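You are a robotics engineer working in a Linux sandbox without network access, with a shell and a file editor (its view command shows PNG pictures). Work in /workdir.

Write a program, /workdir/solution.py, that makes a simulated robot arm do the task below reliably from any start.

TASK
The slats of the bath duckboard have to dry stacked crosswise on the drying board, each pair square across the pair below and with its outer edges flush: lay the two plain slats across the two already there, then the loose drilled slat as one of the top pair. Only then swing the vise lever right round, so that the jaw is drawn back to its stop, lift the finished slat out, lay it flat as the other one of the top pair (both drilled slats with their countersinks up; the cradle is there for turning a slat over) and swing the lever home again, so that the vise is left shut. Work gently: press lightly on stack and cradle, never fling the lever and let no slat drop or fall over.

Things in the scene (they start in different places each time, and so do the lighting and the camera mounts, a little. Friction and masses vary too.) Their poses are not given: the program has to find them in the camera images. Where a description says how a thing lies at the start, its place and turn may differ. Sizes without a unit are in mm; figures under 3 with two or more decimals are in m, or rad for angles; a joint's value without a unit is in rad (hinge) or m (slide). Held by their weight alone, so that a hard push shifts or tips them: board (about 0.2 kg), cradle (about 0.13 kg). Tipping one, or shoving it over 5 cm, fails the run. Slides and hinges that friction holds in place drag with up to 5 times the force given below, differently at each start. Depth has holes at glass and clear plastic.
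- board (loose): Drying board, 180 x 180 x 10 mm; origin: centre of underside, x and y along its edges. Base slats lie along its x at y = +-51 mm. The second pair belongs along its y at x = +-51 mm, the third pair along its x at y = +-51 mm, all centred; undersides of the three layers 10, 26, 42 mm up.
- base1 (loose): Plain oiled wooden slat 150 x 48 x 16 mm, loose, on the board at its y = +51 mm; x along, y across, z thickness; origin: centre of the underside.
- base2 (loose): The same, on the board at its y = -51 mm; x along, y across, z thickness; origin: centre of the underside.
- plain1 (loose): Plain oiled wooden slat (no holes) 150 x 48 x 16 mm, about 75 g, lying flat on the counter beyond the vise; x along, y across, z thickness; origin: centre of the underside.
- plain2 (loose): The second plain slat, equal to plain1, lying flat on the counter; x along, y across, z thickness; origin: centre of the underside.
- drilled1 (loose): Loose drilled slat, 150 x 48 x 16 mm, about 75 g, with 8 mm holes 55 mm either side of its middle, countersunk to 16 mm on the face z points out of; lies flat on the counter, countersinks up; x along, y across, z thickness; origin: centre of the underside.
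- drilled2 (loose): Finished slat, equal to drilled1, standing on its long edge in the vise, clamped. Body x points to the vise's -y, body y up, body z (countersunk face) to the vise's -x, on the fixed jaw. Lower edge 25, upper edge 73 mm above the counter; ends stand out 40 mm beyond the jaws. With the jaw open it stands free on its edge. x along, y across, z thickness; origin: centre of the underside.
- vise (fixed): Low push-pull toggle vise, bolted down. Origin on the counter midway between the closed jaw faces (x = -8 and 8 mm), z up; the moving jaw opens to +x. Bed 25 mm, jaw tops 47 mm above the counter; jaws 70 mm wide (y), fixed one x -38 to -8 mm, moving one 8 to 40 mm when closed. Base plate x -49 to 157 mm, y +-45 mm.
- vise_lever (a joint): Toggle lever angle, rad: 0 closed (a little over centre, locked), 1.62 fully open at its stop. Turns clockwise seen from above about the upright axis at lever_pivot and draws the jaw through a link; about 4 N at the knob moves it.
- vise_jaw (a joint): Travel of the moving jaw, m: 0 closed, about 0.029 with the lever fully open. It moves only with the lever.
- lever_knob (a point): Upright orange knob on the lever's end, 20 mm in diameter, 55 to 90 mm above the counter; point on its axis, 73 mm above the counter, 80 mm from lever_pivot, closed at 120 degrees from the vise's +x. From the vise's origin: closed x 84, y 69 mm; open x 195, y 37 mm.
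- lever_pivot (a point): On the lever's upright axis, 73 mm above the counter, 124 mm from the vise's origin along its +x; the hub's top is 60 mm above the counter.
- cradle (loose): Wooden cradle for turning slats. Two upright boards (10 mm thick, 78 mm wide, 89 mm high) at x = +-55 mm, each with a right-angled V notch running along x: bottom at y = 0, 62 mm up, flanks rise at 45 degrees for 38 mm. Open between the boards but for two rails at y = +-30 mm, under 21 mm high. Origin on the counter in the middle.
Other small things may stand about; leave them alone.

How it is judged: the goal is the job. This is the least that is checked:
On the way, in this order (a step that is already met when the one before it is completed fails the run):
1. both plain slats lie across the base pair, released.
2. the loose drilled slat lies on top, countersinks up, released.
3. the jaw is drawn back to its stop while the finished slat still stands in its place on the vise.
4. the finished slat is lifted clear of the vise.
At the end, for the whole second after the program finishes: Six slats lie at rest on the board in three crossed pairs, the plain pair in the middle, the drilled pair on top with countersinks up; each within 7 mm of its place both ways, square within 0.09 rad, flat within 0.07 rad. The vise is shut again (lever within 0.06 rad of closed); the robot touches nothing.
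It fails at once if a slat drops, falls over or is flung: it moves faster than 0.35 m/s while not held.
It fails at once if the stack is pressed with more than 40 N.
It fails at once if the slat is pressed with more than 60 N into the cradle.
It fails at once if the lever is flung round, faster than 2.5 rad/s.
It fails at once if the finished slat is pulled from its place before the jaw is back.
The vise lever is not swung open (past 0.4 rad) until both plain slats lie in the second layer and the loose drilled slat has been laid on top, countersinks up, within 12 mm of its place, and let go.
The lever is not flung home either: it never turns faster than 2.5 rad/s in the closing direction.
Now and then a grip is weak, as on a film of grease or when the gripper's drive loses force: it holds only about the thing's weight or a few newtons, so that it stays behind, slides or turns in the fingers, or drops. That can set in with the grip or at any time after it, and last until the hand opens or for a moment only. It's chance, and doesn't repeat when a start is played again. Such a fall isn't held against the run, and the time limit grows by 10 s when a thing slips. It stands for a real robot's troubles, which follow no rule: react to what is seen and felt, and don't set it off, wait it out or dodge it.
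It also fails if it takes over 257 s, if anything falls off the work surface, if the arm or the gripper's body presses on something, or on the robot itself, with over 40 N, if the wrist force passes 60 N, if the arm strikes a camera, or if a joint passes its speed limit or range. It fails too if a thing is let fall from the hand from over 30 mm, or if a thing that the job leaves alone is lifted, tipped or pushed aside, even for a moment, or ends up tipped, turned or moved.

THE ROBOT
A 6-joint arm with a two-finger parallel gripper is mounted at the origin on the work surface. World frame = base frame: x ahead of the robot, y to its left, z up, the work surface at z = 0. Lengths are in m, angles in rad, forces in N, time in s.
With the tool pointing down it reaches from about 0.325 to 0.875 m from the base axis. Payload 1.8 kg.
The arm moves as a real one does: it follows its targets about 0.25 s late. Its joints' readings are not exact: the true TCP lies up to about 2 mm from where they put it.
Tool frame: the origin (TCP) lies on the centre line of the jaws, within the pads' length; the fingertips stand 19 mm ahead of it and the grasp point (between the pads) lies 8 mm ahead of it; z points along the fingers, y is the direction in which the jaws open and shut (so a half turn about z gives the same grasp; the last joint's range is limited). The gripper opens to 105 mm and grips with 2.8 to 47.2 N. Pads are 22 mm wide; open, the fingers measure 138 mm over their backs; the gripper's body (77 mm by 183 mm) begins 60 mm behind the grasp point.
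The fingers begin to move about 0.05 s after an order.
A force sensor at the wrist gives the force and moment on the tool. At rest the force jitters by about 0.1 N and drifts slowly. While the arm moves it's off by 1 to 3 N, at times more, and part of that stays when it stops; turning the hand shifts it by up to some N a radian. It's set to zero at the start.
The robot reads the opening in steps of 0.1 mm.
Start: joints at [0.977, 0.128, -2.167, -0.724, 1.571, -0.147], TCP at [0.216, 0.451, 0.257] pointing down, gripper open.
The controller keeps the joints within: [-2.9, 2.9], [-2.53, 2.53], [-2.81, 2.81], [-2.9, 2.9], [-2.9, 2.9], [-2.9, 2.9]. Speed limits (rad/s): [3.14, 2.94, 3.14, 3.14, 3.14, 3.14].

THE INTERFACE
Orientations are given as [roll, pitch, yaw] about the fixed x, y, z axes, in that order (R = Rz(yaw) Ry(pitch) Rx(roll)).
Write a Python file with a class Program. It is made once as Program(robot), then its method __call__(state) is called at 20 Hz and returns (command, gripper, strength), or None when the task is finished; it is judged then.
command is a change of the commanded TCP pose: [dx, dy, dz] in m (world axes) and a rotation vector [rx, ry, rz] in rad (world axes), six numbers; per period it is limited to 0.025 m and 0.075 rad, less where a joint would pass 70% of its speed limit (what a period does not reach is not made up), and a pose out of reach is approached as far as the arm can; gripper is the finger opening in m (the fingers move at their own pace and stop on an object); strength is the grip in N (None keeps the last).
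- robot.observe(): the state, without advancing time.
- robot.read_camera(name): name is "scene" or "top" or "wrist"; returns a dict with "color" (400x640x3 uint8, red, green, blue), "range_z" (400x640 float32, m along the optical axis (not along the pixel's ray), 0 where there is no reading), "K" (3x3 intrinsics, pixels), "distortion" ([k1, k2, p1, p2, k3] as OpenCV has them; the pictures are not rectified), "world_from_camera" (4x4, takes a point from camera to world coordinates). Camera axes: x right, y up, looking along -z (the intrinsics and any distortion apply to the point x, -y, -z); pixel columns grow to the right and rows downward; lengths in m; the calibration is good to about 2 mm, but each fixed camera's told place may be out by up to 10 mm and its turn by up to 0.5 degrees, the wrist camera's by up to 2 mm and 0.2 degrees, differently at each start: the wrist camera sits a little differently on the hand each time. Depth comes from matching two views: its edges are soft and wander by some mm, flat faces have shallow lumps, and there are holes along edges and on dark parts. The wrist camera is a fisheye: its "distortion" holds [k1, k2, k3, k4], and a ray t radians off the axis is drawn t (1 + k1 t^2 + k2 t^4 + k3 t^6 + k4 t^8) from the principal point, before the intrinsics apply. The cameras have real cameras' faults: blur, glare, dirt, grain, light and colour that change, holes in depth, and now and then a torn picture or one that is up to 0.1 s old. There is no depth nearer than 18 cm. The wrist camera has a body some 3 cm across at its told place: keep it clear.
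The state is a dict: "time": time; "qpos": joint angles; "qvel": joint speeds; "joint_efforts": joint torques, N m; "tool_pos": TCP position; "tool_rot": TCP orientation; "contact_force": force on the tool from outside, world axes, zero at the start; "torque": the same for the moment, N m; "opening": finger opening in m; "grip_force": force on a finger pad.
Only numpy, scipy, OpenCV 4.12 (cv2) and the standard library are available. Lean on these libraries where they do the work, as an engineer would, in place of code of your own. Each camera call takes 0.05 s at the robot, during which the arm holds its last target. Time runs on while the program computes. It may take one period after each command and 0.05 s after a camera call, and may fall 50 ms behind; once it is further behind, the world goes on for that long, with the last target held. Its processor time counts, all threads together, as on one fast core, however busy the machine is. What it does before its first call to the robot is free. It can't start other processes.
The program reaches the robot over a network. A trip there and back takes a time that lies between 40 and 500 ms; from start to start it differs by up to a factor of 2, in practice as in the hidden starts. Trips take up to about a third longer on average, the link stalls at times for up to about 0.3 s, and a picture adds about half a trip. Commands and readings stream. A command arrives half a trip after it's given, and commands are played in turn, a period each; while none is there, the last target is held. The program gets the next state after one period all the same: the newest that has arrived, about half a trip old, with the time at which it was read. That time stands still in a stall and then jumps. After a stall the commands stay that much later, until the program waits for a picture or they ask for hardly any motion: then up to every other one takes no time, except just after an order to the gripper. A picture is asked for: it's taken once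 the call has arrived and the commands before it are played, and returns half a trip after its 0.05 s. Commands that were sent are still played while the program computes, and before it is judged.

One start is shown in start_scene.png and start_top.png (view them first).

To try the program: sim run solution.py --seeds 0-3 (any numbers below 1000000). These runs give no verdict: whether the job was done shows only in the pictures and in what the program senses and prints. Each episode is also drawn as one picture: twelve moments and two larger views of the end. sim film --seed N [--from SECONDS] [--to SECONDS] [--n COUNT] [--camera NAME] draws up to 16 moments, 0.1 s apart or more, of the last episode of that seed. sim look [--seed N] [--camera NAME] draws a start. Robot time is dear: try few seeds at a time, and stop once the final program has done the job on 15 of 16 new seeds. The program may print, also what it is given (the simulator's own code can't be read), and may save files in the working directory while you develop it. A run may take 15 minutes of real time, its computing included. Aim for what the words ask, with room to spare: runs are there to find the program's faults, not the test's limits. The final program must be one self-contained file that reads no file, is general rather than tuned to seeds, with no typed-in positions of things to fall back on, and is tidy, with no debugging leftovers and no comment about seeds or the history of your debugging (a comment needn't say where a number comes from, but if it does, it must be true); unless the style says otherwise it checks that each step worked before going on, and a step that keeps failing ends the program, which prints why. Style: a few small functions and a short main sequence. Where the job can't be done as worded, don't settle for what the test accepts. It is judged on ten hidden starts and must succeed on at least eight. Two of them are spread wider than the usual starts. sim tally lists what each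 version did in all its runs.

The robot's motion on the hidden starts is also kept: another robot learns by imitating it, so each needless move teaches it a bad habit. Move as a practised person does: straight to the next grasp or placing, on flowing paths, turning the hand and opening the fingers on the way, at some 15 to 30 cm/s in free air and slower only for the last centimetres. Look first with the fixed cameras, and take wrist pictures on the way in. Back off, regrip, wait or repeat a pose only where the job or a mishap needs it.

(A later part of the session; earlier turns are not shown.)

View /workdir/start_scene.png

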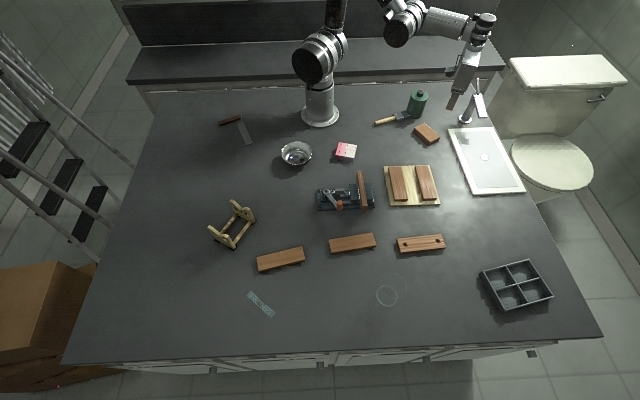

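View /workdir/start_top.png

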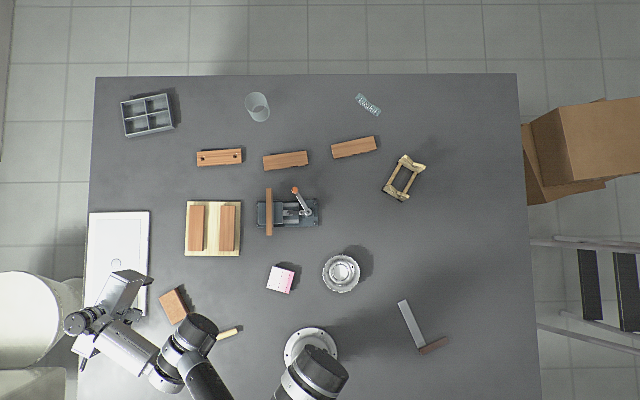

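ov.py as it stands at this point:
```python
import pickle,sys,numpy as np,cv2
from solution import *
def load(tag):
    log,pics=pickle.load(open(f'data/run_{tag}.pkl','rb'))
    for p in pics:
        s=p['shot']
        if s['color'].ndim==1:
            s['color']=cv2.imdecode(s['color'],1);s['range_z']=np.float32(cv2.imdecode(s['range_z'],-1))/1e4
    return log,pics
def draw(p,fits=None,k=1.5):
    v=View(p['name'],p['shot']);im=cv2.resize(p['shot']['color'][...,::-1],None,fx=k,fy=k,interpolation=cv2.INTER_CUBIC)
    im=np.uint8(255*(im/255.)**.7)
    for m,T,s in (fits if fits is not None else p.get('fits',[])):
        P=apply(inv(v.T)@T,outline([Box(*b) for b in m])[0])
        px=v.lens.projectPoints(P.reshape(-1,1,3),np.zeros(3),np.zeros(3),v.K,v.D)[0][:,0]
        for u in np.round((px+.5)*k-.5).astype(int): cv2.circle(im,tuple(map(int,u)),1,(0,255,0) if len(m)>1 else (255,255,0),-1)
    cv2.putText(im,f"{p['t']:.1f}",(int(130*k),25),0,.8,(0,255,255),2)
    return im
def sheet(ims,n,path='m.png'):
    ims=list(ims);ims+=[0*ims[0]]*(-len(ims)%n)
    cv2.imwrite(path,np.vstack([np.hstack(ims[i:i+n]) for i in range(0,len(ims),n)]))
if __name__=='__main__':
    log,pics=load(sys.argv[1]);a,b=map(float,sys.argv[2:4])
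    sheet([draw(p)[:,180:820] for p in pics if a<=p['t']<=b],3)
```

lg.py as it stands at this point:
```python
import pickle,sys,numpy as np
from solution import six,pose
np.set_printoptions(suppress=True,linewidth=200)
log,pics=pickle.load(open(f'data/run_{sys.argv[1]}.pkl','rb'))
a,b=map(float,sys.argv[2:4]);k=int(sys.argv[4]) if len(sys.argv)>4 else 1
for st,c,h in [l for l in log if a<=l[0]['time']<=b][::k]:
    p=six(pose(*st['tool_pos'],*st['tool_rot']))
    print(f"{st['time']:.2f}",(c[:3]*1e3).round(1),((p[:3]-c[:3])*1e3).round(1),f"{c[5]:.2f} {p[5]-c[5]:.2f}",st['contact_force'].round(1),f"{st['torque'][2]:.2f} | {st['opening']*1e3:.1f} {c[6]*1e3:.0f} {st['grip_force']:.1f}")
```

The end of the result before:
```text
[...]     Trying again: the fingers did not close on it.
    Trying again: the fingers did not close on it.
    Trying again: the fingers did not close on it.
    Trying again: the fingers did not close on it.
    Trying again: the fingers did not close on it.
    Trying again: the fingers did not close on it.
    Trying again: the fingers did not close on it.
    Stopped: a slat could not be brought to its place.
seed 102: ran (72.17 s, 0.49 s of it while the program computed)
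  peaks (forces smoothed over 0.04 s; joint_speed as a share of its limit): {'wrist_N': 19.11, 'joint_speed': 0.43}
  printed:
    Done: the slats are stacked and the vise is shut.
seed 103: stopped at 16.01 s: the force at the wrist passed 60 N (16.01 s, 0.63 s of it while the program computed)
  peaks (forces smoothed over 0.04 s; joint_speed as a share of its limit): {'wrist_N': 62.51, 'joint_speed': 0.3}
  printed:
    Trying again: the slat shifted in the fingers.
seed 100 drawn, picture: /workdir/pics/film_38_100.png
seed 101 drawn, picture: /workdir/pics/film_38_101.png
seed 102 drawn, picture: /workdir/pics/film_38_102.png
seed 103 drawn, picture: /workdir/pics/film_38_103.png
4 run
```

```bash
cd /workdir; sim film --seed 103 --from 3 --to 16 --n 16 --camera wrist
```

View /workdir/pics/film_38_101.png

View /workdir/pics/film_38_103.png

```text
picture: /workdir/pics/part_3_103.png
```

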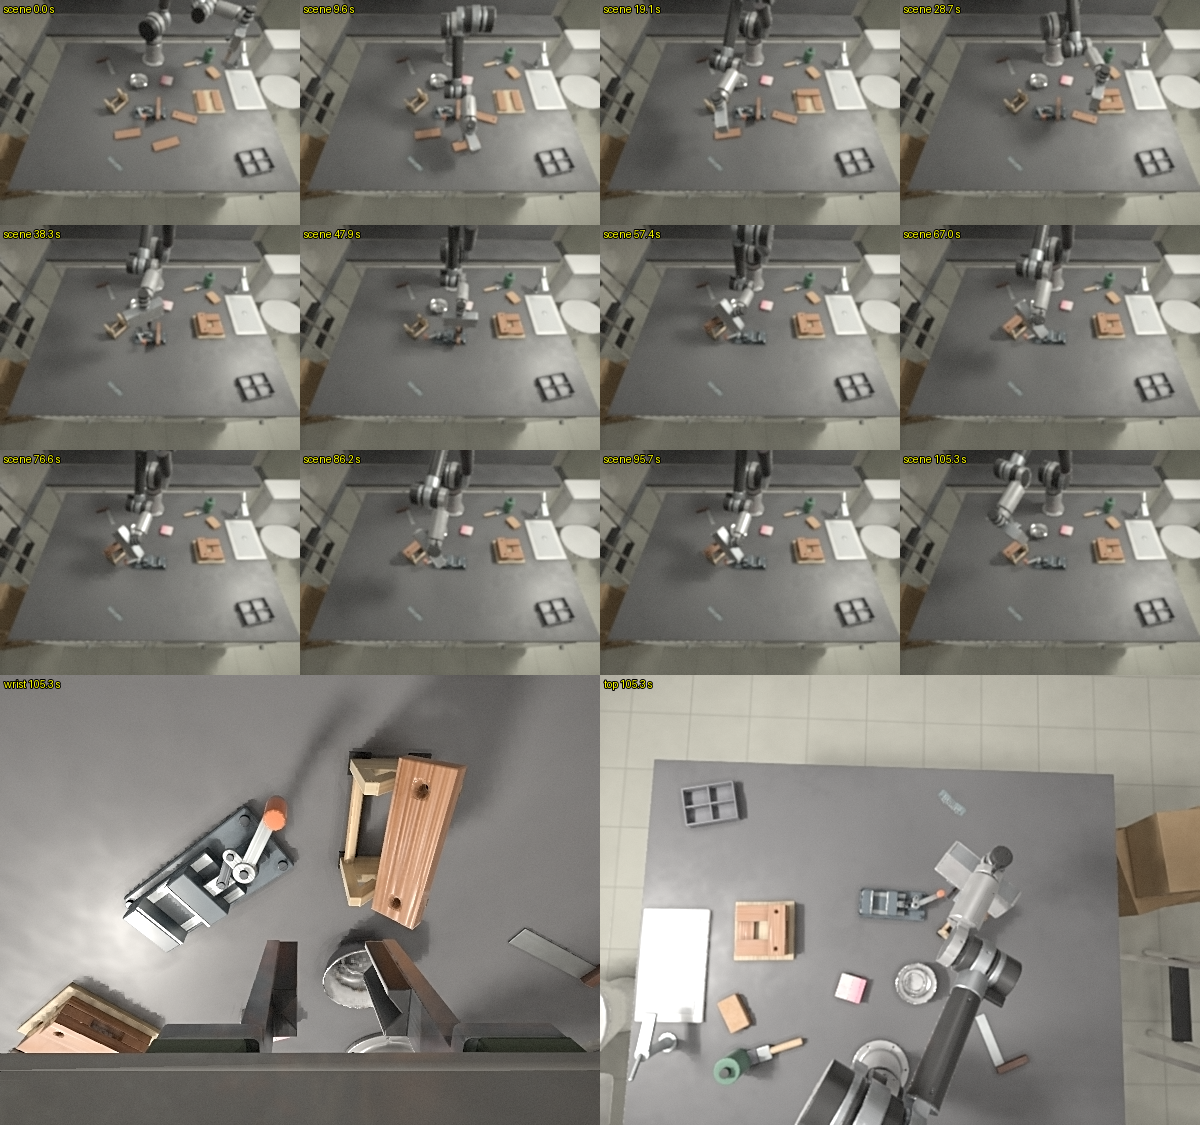

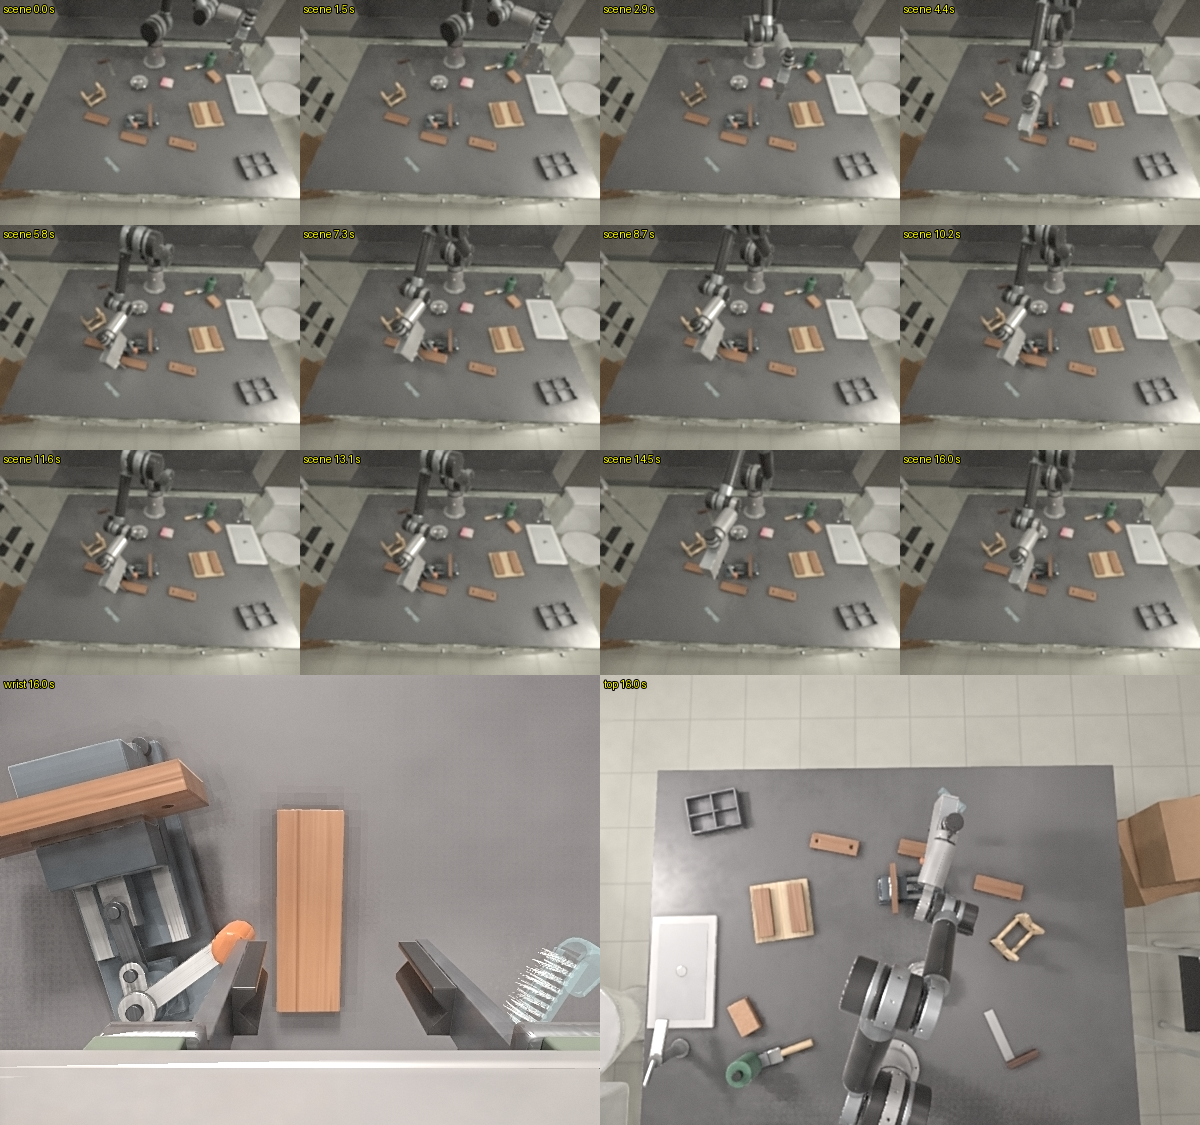

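View /workdir/pics/part_3_103.png

```bash
cd /workdir; cat solution.py hooks.py > dev.py; cat >> dev.py <<'E'
def run(self):
    self.find_things();_say(self.vise[:2,3],self.cradle[:2,3],np.arctan2(self.cradle[1,0],self.cradle[0,0]))
    if self.cradle[0,3]>0 and min(norm(apply(inv(self.vise),s.pose[:3,3])[:2]-[.084,.069]) for s in self.slats[:3])<.09:
        s=min(self.slats[:2],key=lambda s:norm(s.pose[:3,3]-self.board[:3,3]))
        side,grasp=yield from self.approach(s)
        yield from self.pick(s,side,grasp)
        return
    self.arm.target[5]+=0
    yield from self.swing_lever(LEVER_OPEN)
    f=self.slats[3];f.pose=self.in_vise()
    side,grasp=yield from self.approach(f)
    yield from self.pick(f,side,grasp)
    yield from self.lay_in_cradle(f,side,grasp)
    side,grasp=yield from self.approach(f)
    yield from self.pick(f,side,grasp)
_P.run=run
E
sim run dev.py --seeds 101,103
```

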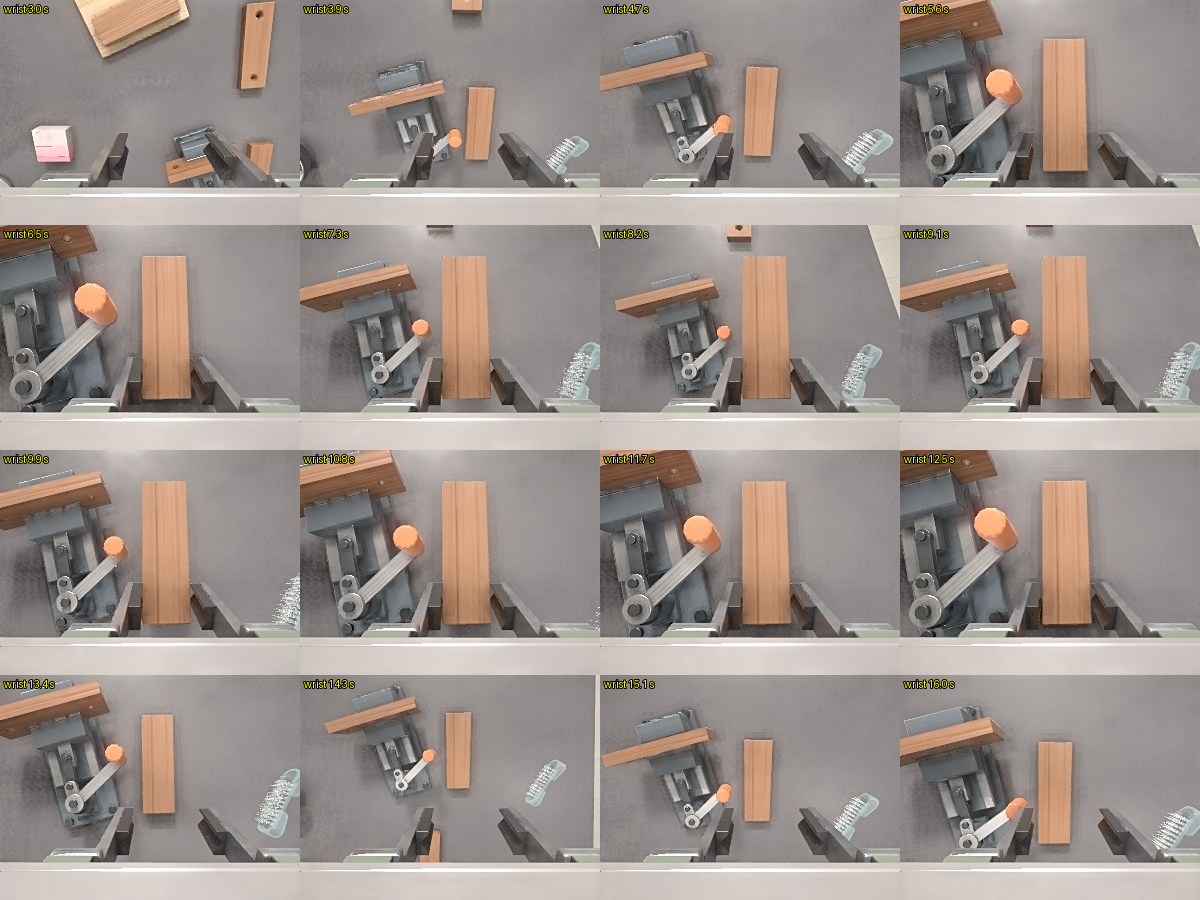

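```text
seed 101: ran (21.79 s, 0.63 s of it while the program computed)
  peaks (forces smoothed over 0.04 s; joint_speed as a share of its limit): {'wrist_N': 17.53, 'joint_speed': 0.42}
  printed:
    [0.0] [0.498 0.024] [ 0.434 -0.24 ] 2.443460952792061
    [3.9] vise share 0.52 d=(-5.1,2.5,-0.041)
    [3.9] lever 0.001 r=81.6
    [9.3] lever 1.605 r=80.6
    [11.0] slat share 0.87 d=(1.1,-0.5,-0.001)
    [15.0] cradle share 0.86 d=(0.6,-3.8,0.010)
    [15.0] held [-0.6 -0.9  5.5]
    [19.5] LOCATE FAILED slat 0.51
    [19.9] LOCATE FAILED slat 0.36
    [20.2] LOCATE FAILED slat 0.35
    Stopped: the slat is not where it was expected.
    log 3886_129
seed 103: ran (13.95 s, 0.6 s of it while the program computed)
  peaks (forces smoothed over 0.04 s; joint_speed as a share of its limit): {'wrist_N': 8.22, 'joint_speed': 0.3}
  printed:
    [0.0] [ 0.546 -0.02 ] [ 0.386 -0.388] 2.2689280275926285
    [4.3] slat share 1.00 d=(-1.0,-1.2,-0.044)
    [4.3] grasp roll 0 (array([-0.0524,  0.    ,  0.0098]), np.float64(0.39))
    [7.4] held [  1.   -0.8 -12.2]
    Stopped: the slat shifted in the fingers.
    log 3778_169
seed 101 drawn, picture: /workdir/pics/film_40_101.png
seed 103 drawn, picture: /workdir/pics/film_40_103.png
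2 run
```

```bash
cd /workdir; python3 - <<'E'
from ov import *
log,pics=load('3886_129');a=[draw(p,k=1) for p in pics[-4:]]
np.set_printoptions(precision=2,suppress=True,linewidth=200)
for st,c,h in log[-110::5]:
    p=six(pose(*st['tool_pos'],*st['tool_rot']));print(round(st['time'],2),c[:3]*1e3,c[3:6],(p[:3]-c[:3])*1e3,(p-c[:6])[3:],st['qpos'],st['contact_force'])
log,pics=load('3778_169')
for p in pics[-2:]:
    v=View('wrist',p['shot']);im=draw(p,k=1)
    c,_=cv2.findContours(v.blind,cv2.RETR_LIST,cv2.CHAIN_APPROX_NONE);cv2.drawContours(im,c,-1,(0,255,0),1);a.append(im)
sheet(a,3)
E
```

View /workdir/m.png

```text
14.43 [ 400.15 -211.59  218.82] [ 3.14 -0.   -0.7 ] [ 49.19 115.21 -21.13] [ 0.   -0.    0.31] [-0.37  0.19 -2.38 -1.    1.57  0.01] [ 3.89 -0.75 -0.81]
14.68 [ 400.15 -211.59  197.99] [ 3.14 -0.   -0.7 ] [25.03 57.95 11.31] [ 0.   -0.    0.16] [-0.51  0.14 -2.38 -0.95  1.57  0.03] [ 1.64 -1.35  0.11]
14.93 [ 400.15 -211.59  177.16] [ 3.14 -0.   -0.7 ] [ 4.51 16.18 34.81] [-0.    0.    0.04] [-0.61  0.12 -2.38 -0.93  1.57  0.05] [ 3.53 -1.02  0.22]
15.3 [ 405.38 -226.66  162.44] [ 3.38 -0.   -0.7 ] [-3.2  16.77 29.98] [-0.24 -0.    0.  ] [-0.64  0.19 -2.4  -1.02  1.57  0.05] [ 3.33 -1.51 -0.8 ]
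15.55 [ 411.92 -245.49  149.26] [ 3.69  0.   -0.69] [-9.25 33.04 30.36] [-0.5  -0.   -0.01] [-0.66  0.24 -2.42 -1.09  1.61  0.03] [ 3.73 -1.34 -0.79]
15.79 [ 417.15 -260.56  135.71] [ 3.93  0.   -0.69] [-11.91  38.05  26.52] [-0.55  0.01 -0.  ] [-0.76  0.3  -2.42 -1.13  1.81 -0.07] [ 3.3  -2.56 -0.78]
16.05 [ 417.15 -260.56  120.71] [ 3.93  0.   -0.69] [-6.58 20.79 26.95] [-0.25  0.01  0.  ] [-0.9   0.38 -2.38 -1.06  2.09 -0.24] [ 3.   -1.72 -0.07]
16.3 [ 417.15 -260.56  108.91] [ 3.93  0.   -0.69] [-2.7   6.12 25.67] [-0.05  0.   -0.  ] [-0.97  0.45 -2.33 -0.96  2.27 -0.37] [ 3.56 -1.58  1.29]
16.54 [ 417.15 -260.56  104.41] [ 3.93  0.   -0.69] [-1.65  3.58 16.05] [-0.01  0.01 -0.  ] [-0.99  0.5  -2.32 -0.95  2.31 -0.41] [ 3.31 -0.99  0.85]
16.8 [ 417.15 -260.56  102.91] [ 3.93  0.   -0.69] [-0.    1.2   7.43] [-0.  0. -0.] [-0.99  0.53 -2.32 -0.99  2.31 -0.41] [ 3.22 -1.97  2.23]
17.05 [ 418.16 -260.2   108.14] [ 3.93 -0.   -0.69] [ 0.87 -0.65 -0.13] [ 0. -0. -0.] [-0.99  0.55 -2.32 -1.02  2.32 -0.41] [ 1.72 -0.05 14.03]
17.3 [ 405.78 -275.95  127.15] [ 3.93 -0.01 -0.69] [ 12.85  15.44 -20.33] [ 0.  0. -0.] [-0.99  0.55 -2.32 -1.02  2.32 -0.41] [ 3.21 -1.59  1.93]
17.55 [ 386.82 -298.6   156.53] [ 3.93 -0.01 -0.69] [ 28.68  37.5  -46.81] [ 0.    0.01 -0.  ] [-1.    0.54 -2.32 -0.99  2.31 -0.42] [ 3.55 -1.08  0.61]
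17.79 [ 408.94 -271.23  164.87] [ 3.63 -0.01 -0.69] [ -3.65  -3.5  -38.09] [ 0.3  0.  -0. ] [-1.03  0.47 -2.29 -0.88  2.31 -0.46] [ 3.91 -1.67  2.39]
18.04 [ 431.06 -243.86  173.21] [ 3.32 -0.   -0.69] [-37.23 -46.18 -22.17] [ 0.54 -0.   -0.01] [-1.05  0.39 -2.27 -0.8   2.25 -0.46] [ 2.41 -2.07  0.45]
18.3 [ 453.19 -216.5   181.54] [ 3.02 -0.   -0.69] [-46.42 -61.35 -16.97] [ 0.6   0.01 -0.01] [-0.93  0.34 -2.3  -0.95  2.04 -0.27] [ 3.02 -2.32  1.46]
18.55 [ 475.31 -189.13  189.88] [ 2.72 -0.   -0.69] [-50.29 -59.42 -20.55] [ 0.61  0.02 -0.01] [-0.75  0.33 -2.31 -1.04  1.76 -0.06] [ 3.23 -3.5  -0.68]
18.8 [ 497.43 -161.76  198.22] [ 2.42 -0.   -0.69] [-49.51 -61.24 -18.76] [ 0.61  0.01 -0.01] [-0.57  0.32 -2.25 -0.97  1.46  0.14] [ 3.54 -2.84 -0.17]
19.04 [ 494.37 -165.39  188.1 ] [ 2.36  0.   -0.69] [-23.92 -32.2    4.41] [ 0.39  0.   -0.02] [-0.4   0.33 -2.12 -0.76  1.19  0.33] [ 3.77 -2.57  0.12]
19.29 [ 485.02 -176.77  173.37] [ 2.36  0.   -0.69] [ 5.65  3.33 25.37] [ 0.12 -0.   -0.02] [-0.27  0.38 -1.96 -0.45  0.98  0.53] [ 3.18 -3.25 -0.97]
19.67 [ 479.4  -183.59  164.53] [ 2.36  0.   -0.69] [12.73 11.46 21.59] [ 0.01 -0.01 -0.  ] [-0.24  0.43 -1.93 -0.39  0.89  0.6 ] [ 2.44 -2.11 -0.49]
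20.03 [ 479.4  -183.59  164.53] [ 2.36  0.   -0.69] [3.65 5.12 5.22] [ 0. -0.  0.] [-0.25  0.45 -1.97 -0.46  0.87  0.58] [ 2.91 -3.07 -1.17]
```

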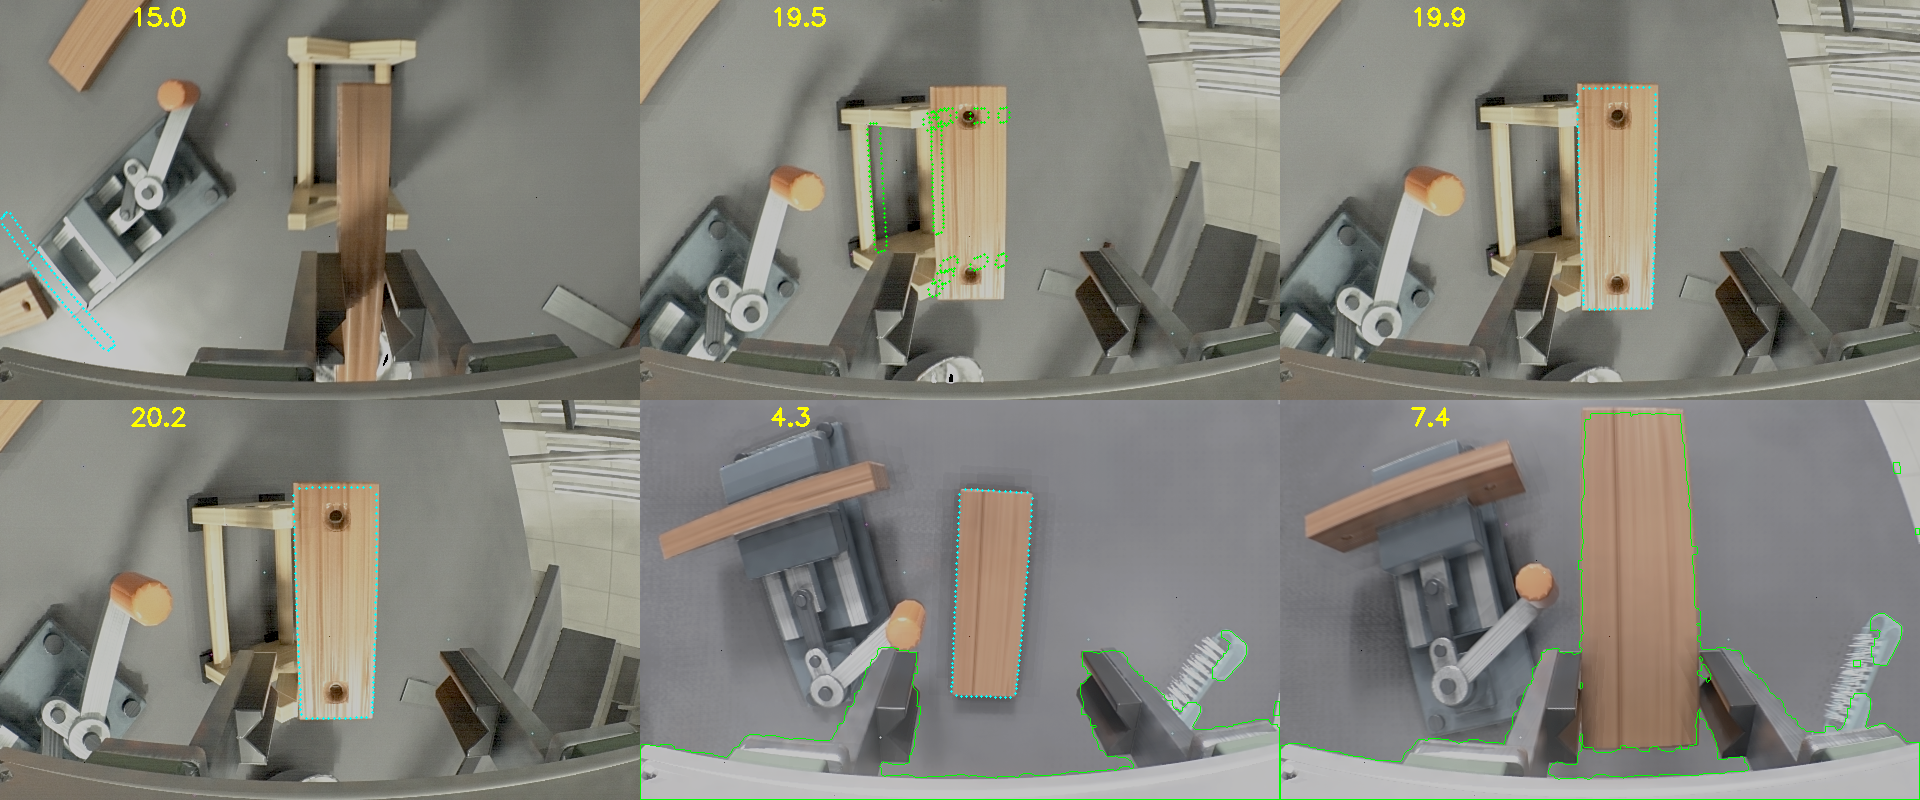

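```bash
cd /workdir; cat > t12.py <<'E'
from ov import *
np.set_printoptions(precision=1,suppress=True,linewidth=200)
ds=View.depth_scale;last=[]
def d(self,r,dep):
    k=ds(self,r,dep);last[:]=[(k[200,[100,320,540]]-1)*100];return k
View.depth_scale=d
for tag in ('3886_129','3851_389','3649_500','3857_307','3898_324'):
    log,pics=load(tag);t=np.array([l[0]['time'] for l in log]);P=np.array([l[0]['tool_pos'] for l in log])
    C=[f[1] for p in pics for f in p.get('fits',[]) if len(f[0])==12][0]
    ip=[i for i,p in enumerate(pics) if p['name']=='wrist' and p['shot']['world_from_camera'][2,2]<.8]
    for p in pics[ip[0]-1:ip[-1]+1]:
        v=View('wrist',p['shot']);i=np.searchsorted(t,p['t']);vel=(P[min(i+1,len(t)-1)]-P[i])/(t[min(i+1,len(t)-1)]-t[i]+1e-9)
        if p['shot']['world_from_camera'][2,2]>.8:
            C2=locate(v,'c',CRADLE,C,0);print(tag,p['t'],'cradle',(inv(C)@C2)[:2,3]*1e3,'vel',vel*1e3,last);continue
        sg=np.sign(apply(inv(C),v.T[:3,3])[1]);roll=-sg*np.pi/4
        S=C@pose(0,np.sin(2*roll)*.032/8**.5,.062+.064/8**.5,roll=roll)@pose(z=.008)
        q=apply(inv(S),v.cloud.reshape(-1,3));q=q[(abs(q[:,0])<.06)&(abs(q[:,1])<.014)&(abs(q[:,2])<.02)]
        pl=np.linalg.lstsq(np.c_[q[:,:2],np.ones(len(q))],q[:,2],rcond=None)[0]
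        T,s=snap(v,strip(WIDTH),S@pose(z=pl[2]-THICK))
        C2,s2=snap(v,CRADLE[:2],C)
        print('   ',p['t'],'sg',sg,'plane',pl*1e3,'xy',(inv(S)@T)[:2,3]*1e3,round(s,2),'rails',(inv(C)@C2)[:2,3]*1e3,round(s2,2),'vel',vel*1e3,last)
E
python3 t12.py; python3 lg.py 3886_129 16.6 17.3
```

```text
3886_129 15.025 cradle [-0.  0.] vel [ -1.1 -37.1 -65.6] [array([1.1, 0.8, 0.6])]
    19.4917 sg -1.0 plane [-5.8 40.2  5.4] xy [-0.5 -5.8] 0.83 rails [ 0. -0.] 0.0 vel [ -7.5 -14.7 -46.7] [array([0.6, 0.3, 0. ])]
    19.8583 sg -1.0 plane [-7.1 27.1  5.4] xy [-0.9 -5.9] 0.86 rails [ 0. -0.] 0.0 vel [-28.1 -32.1 -40.5] [array([0.5, 0.3, 0. ])]
    20.2333 sg -1.0 plane [-10.1  36.5   5.3] xy [-0.8 -5.8] 0.87 rails [ 0. -0.] 0.0 vel [0. 0. 0.] [array([ 0.6,  0.3, -0. ])]
3851_389 43.8917 cradle [0.1 0.3] vel [  2.2 -40.3 -64.2] [array([-0.1, -0.5, -0.9])]
    48.7667 sg -1.0 plane [ 0.5 22.7  2.1] xy [ 1.1 -2.6] 0.83 rails [-0.  -3.4] 0.56 vel [-16.6  -5.4 -45.6] [array([-0.8, -1.3, -1.7])]
3649_500 44.85 cradle [-0.1  1.1] vel [ 11.1 -48.9 -49.9] [array([0.4, 0.3, 0.2])]
    49.8417 sg -1.0 plane [-0.4 14.5  0.3] xy [-0.9 -0.5] 0.81 rails [-0.  -0.7] 0.55 vel [  5.1 -20.2 -50.1] [array([0.3, 0.1, 0. ])]
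3857_307 3.8583 cradle [-32. -12.] vel [ 19.1 -18.6 -82.8] [array([ 0.1, -0.1, -0.2])]
    6.8583 sg -1.0 plane [0. 0. 0.] xy [-0. -0.] 0.0 rails [0. 0.] 0.0 vel [  2.7  -0.2 124.6] [array([-0.1, -0.3, -0.5])]
    9.3583 sg -1.0 plane [0. 0. 0.] xy [-0. -0.] 0.0 rails [0. 0.] 0.0 vel [-20.6 -18.1 -84.2] [array([ 0.1, -0.2, -0.5])]
    12.2083 sg -1.0 plane [0. 0. 0.] xy [-0. -0.] 0.0 rails [0. 0.] 0.0 vel [  0.5   0.5 148.7] [array([ 0.1, -0.2, -0.5])]
3857_307 15.35 cradle [-33.6   0.3] vel [  5.9 -23.1 -95.3] [array([-0.1, -0.1, -0.2])]
3857_307 20.7917 cradle [-32. -12.] vel [ -26.6   21.2 -103. ] [array([ 0.2, -0. , -0.2])]
3857_307 23.7333 cradle [-32. -12.] vel [  0.1  -0.1 152.6] [array([ 0.2, -0. , -0.2])]
3857_307 25.525 cradle [-32. -12.] vel [ 14.   -2.6 -94.8] [array([ 0.1, -0.1, -0.4])]
3857_307 29.9667 cradle [-32. -12.] vel [-69.   10.5 -47.5] [array([ 0.4,  0.1, -0.3])]
3857_307 33.1333 cradle [-32. -12.] vel [  0.   -0.1 151.6] [array([ 0.4,  0.1, -0.2])]
3857_307 35.175 cradle [ 0.  -1.1] vel [ 33.8 -25.3 -65.7] [array([ 0.2, -0. , -0.3])]
3857_307 40.4083 cradle [ -4.5 -13.8] vel [ -0.7   0.4 155.9] [array([ 0.3,  0. , -0.3])]
3857_307 42.1583 cradle [  4. -12.] vel [ -9.2  18.8 -94.2] [array([ 0.4,  0. , -0.3])]
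3857_307 46.6 cradle [ 0.1 -0.4] vel [  1.8 -44.5 -66.1] [array([ 0.3, -0.1, -0.4])]
    51.5917 sg -1.0 plane [-0.8 18.5  2.7] xy [-1.5 -2.9] 0.83 rails [-0.  -3.7] 0.53 vel [  3.2 -19.4 -51.9] [array([-0.5, -1. , -1.4])]
3898_324 51.125 cradle [-0.  -0.3] vel [-14.1 -18.9 -81.2] [array([ 0.5,  0.2, -0.2])]
    56.1 sg -1.0 plane [ 7.9 10.2  1.6] xy [-1.9 -2.1] 0.82 rails [ 0.  -2.2] 0.54 vel [  9.9 -19.2 -52.2] [array([-0.2, -0.6, -1.1])]
16.64 [ 417.2 -260.6  103.8] [-0.7  2.4 12.2] -0.69 -0.00 [ 3.2 -2.   1.7] 0.11 | 16.0 2 10.0
16.69 [ 417.2 -260.6  103.5] [-0.4  1.9 10.5] -0.69 -0.00 [ 3.2 -2.1  1.8] 0.11 | 16.0 2 10.0
16.75 [ 417.2 -260.6  103.2] [-0.2  1.5  8.7] -0.69 -0.00 [ 2.7 -2.3  2. ] 0.13 | 16.0 2 10.0
16.80 [ 417.2 -260.6  102.9] [-0.   1.2  7.4] -0.69 -0.00 [ 3.2 -2.   2.2] 0.15 | 16.0 2 10.0
16.85 [ 417.2 -260.6  102.6] [0.1 0.9 6.4] -0.69 -0.00 [ 2.9 -2.1  1.9] 0.13 | 16.0 2 10.0
16.89 [ 417.2 -260.6  102.3] [0.5 0.7 6.2] -0.69 -0.00 [ 2.5 -1.4  5.8] 0.31 | 16.0 2 10.0
16.94 [ 418.2 -260.2  108.1] [0. 0. 0.] -0.69 0.00 [ 0.6  0.1 12.7] 0.62 | 16.0 34 10.0
16.99 [ 418.2 -260.2  108.1] [ 0.5 -0.3 -0. ] -0.69 -0.00 [-0.3  0.9 16.6] 0.73 | 16.0 34 10.0
17.05 [ 418.2 -260.2  108.1] [ 0.9 -0.7 -0.1] -0.69 -0.00 [ 1.7 -0.1 14. ] 0.41 | 16.2 34 4.4
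17.09 [ 416.  -263.   111.4] [ 2.7  2.5 -4.3] -0.69 -0.00 [ 3.1 -0.4  1.5] 0.17 | 20.0 34 0.0
17.15 [ 413.9 -265.8  114.7] [ 4.7  5.3 -7.9] -0.69 -0.00 [ 2.9 -1.5  1.5] 0.14 | 28.6 34 0.0
17.20 [ 411.7 -268.6  118. ] [  6.9   8.1 -11.2] -0.69 -0.00 [ 3.1 -1.3  1.4] 0.16 | 32.0 34 0.0
17.25 [ 409.6 -271.4  121.3] [  9.   11.  -14.5] -0.69 -0.00 [ 3.2 -1.2  1.6] 0.15 | 33.2 34 0.0
17.30 [ 405.8 -276.   127.1] [ 12.8  15.4 -20.3] -0.69 -0.00 [ 3.2 -1.6  1.9] 0.13 | 33.7 34 0.0
```

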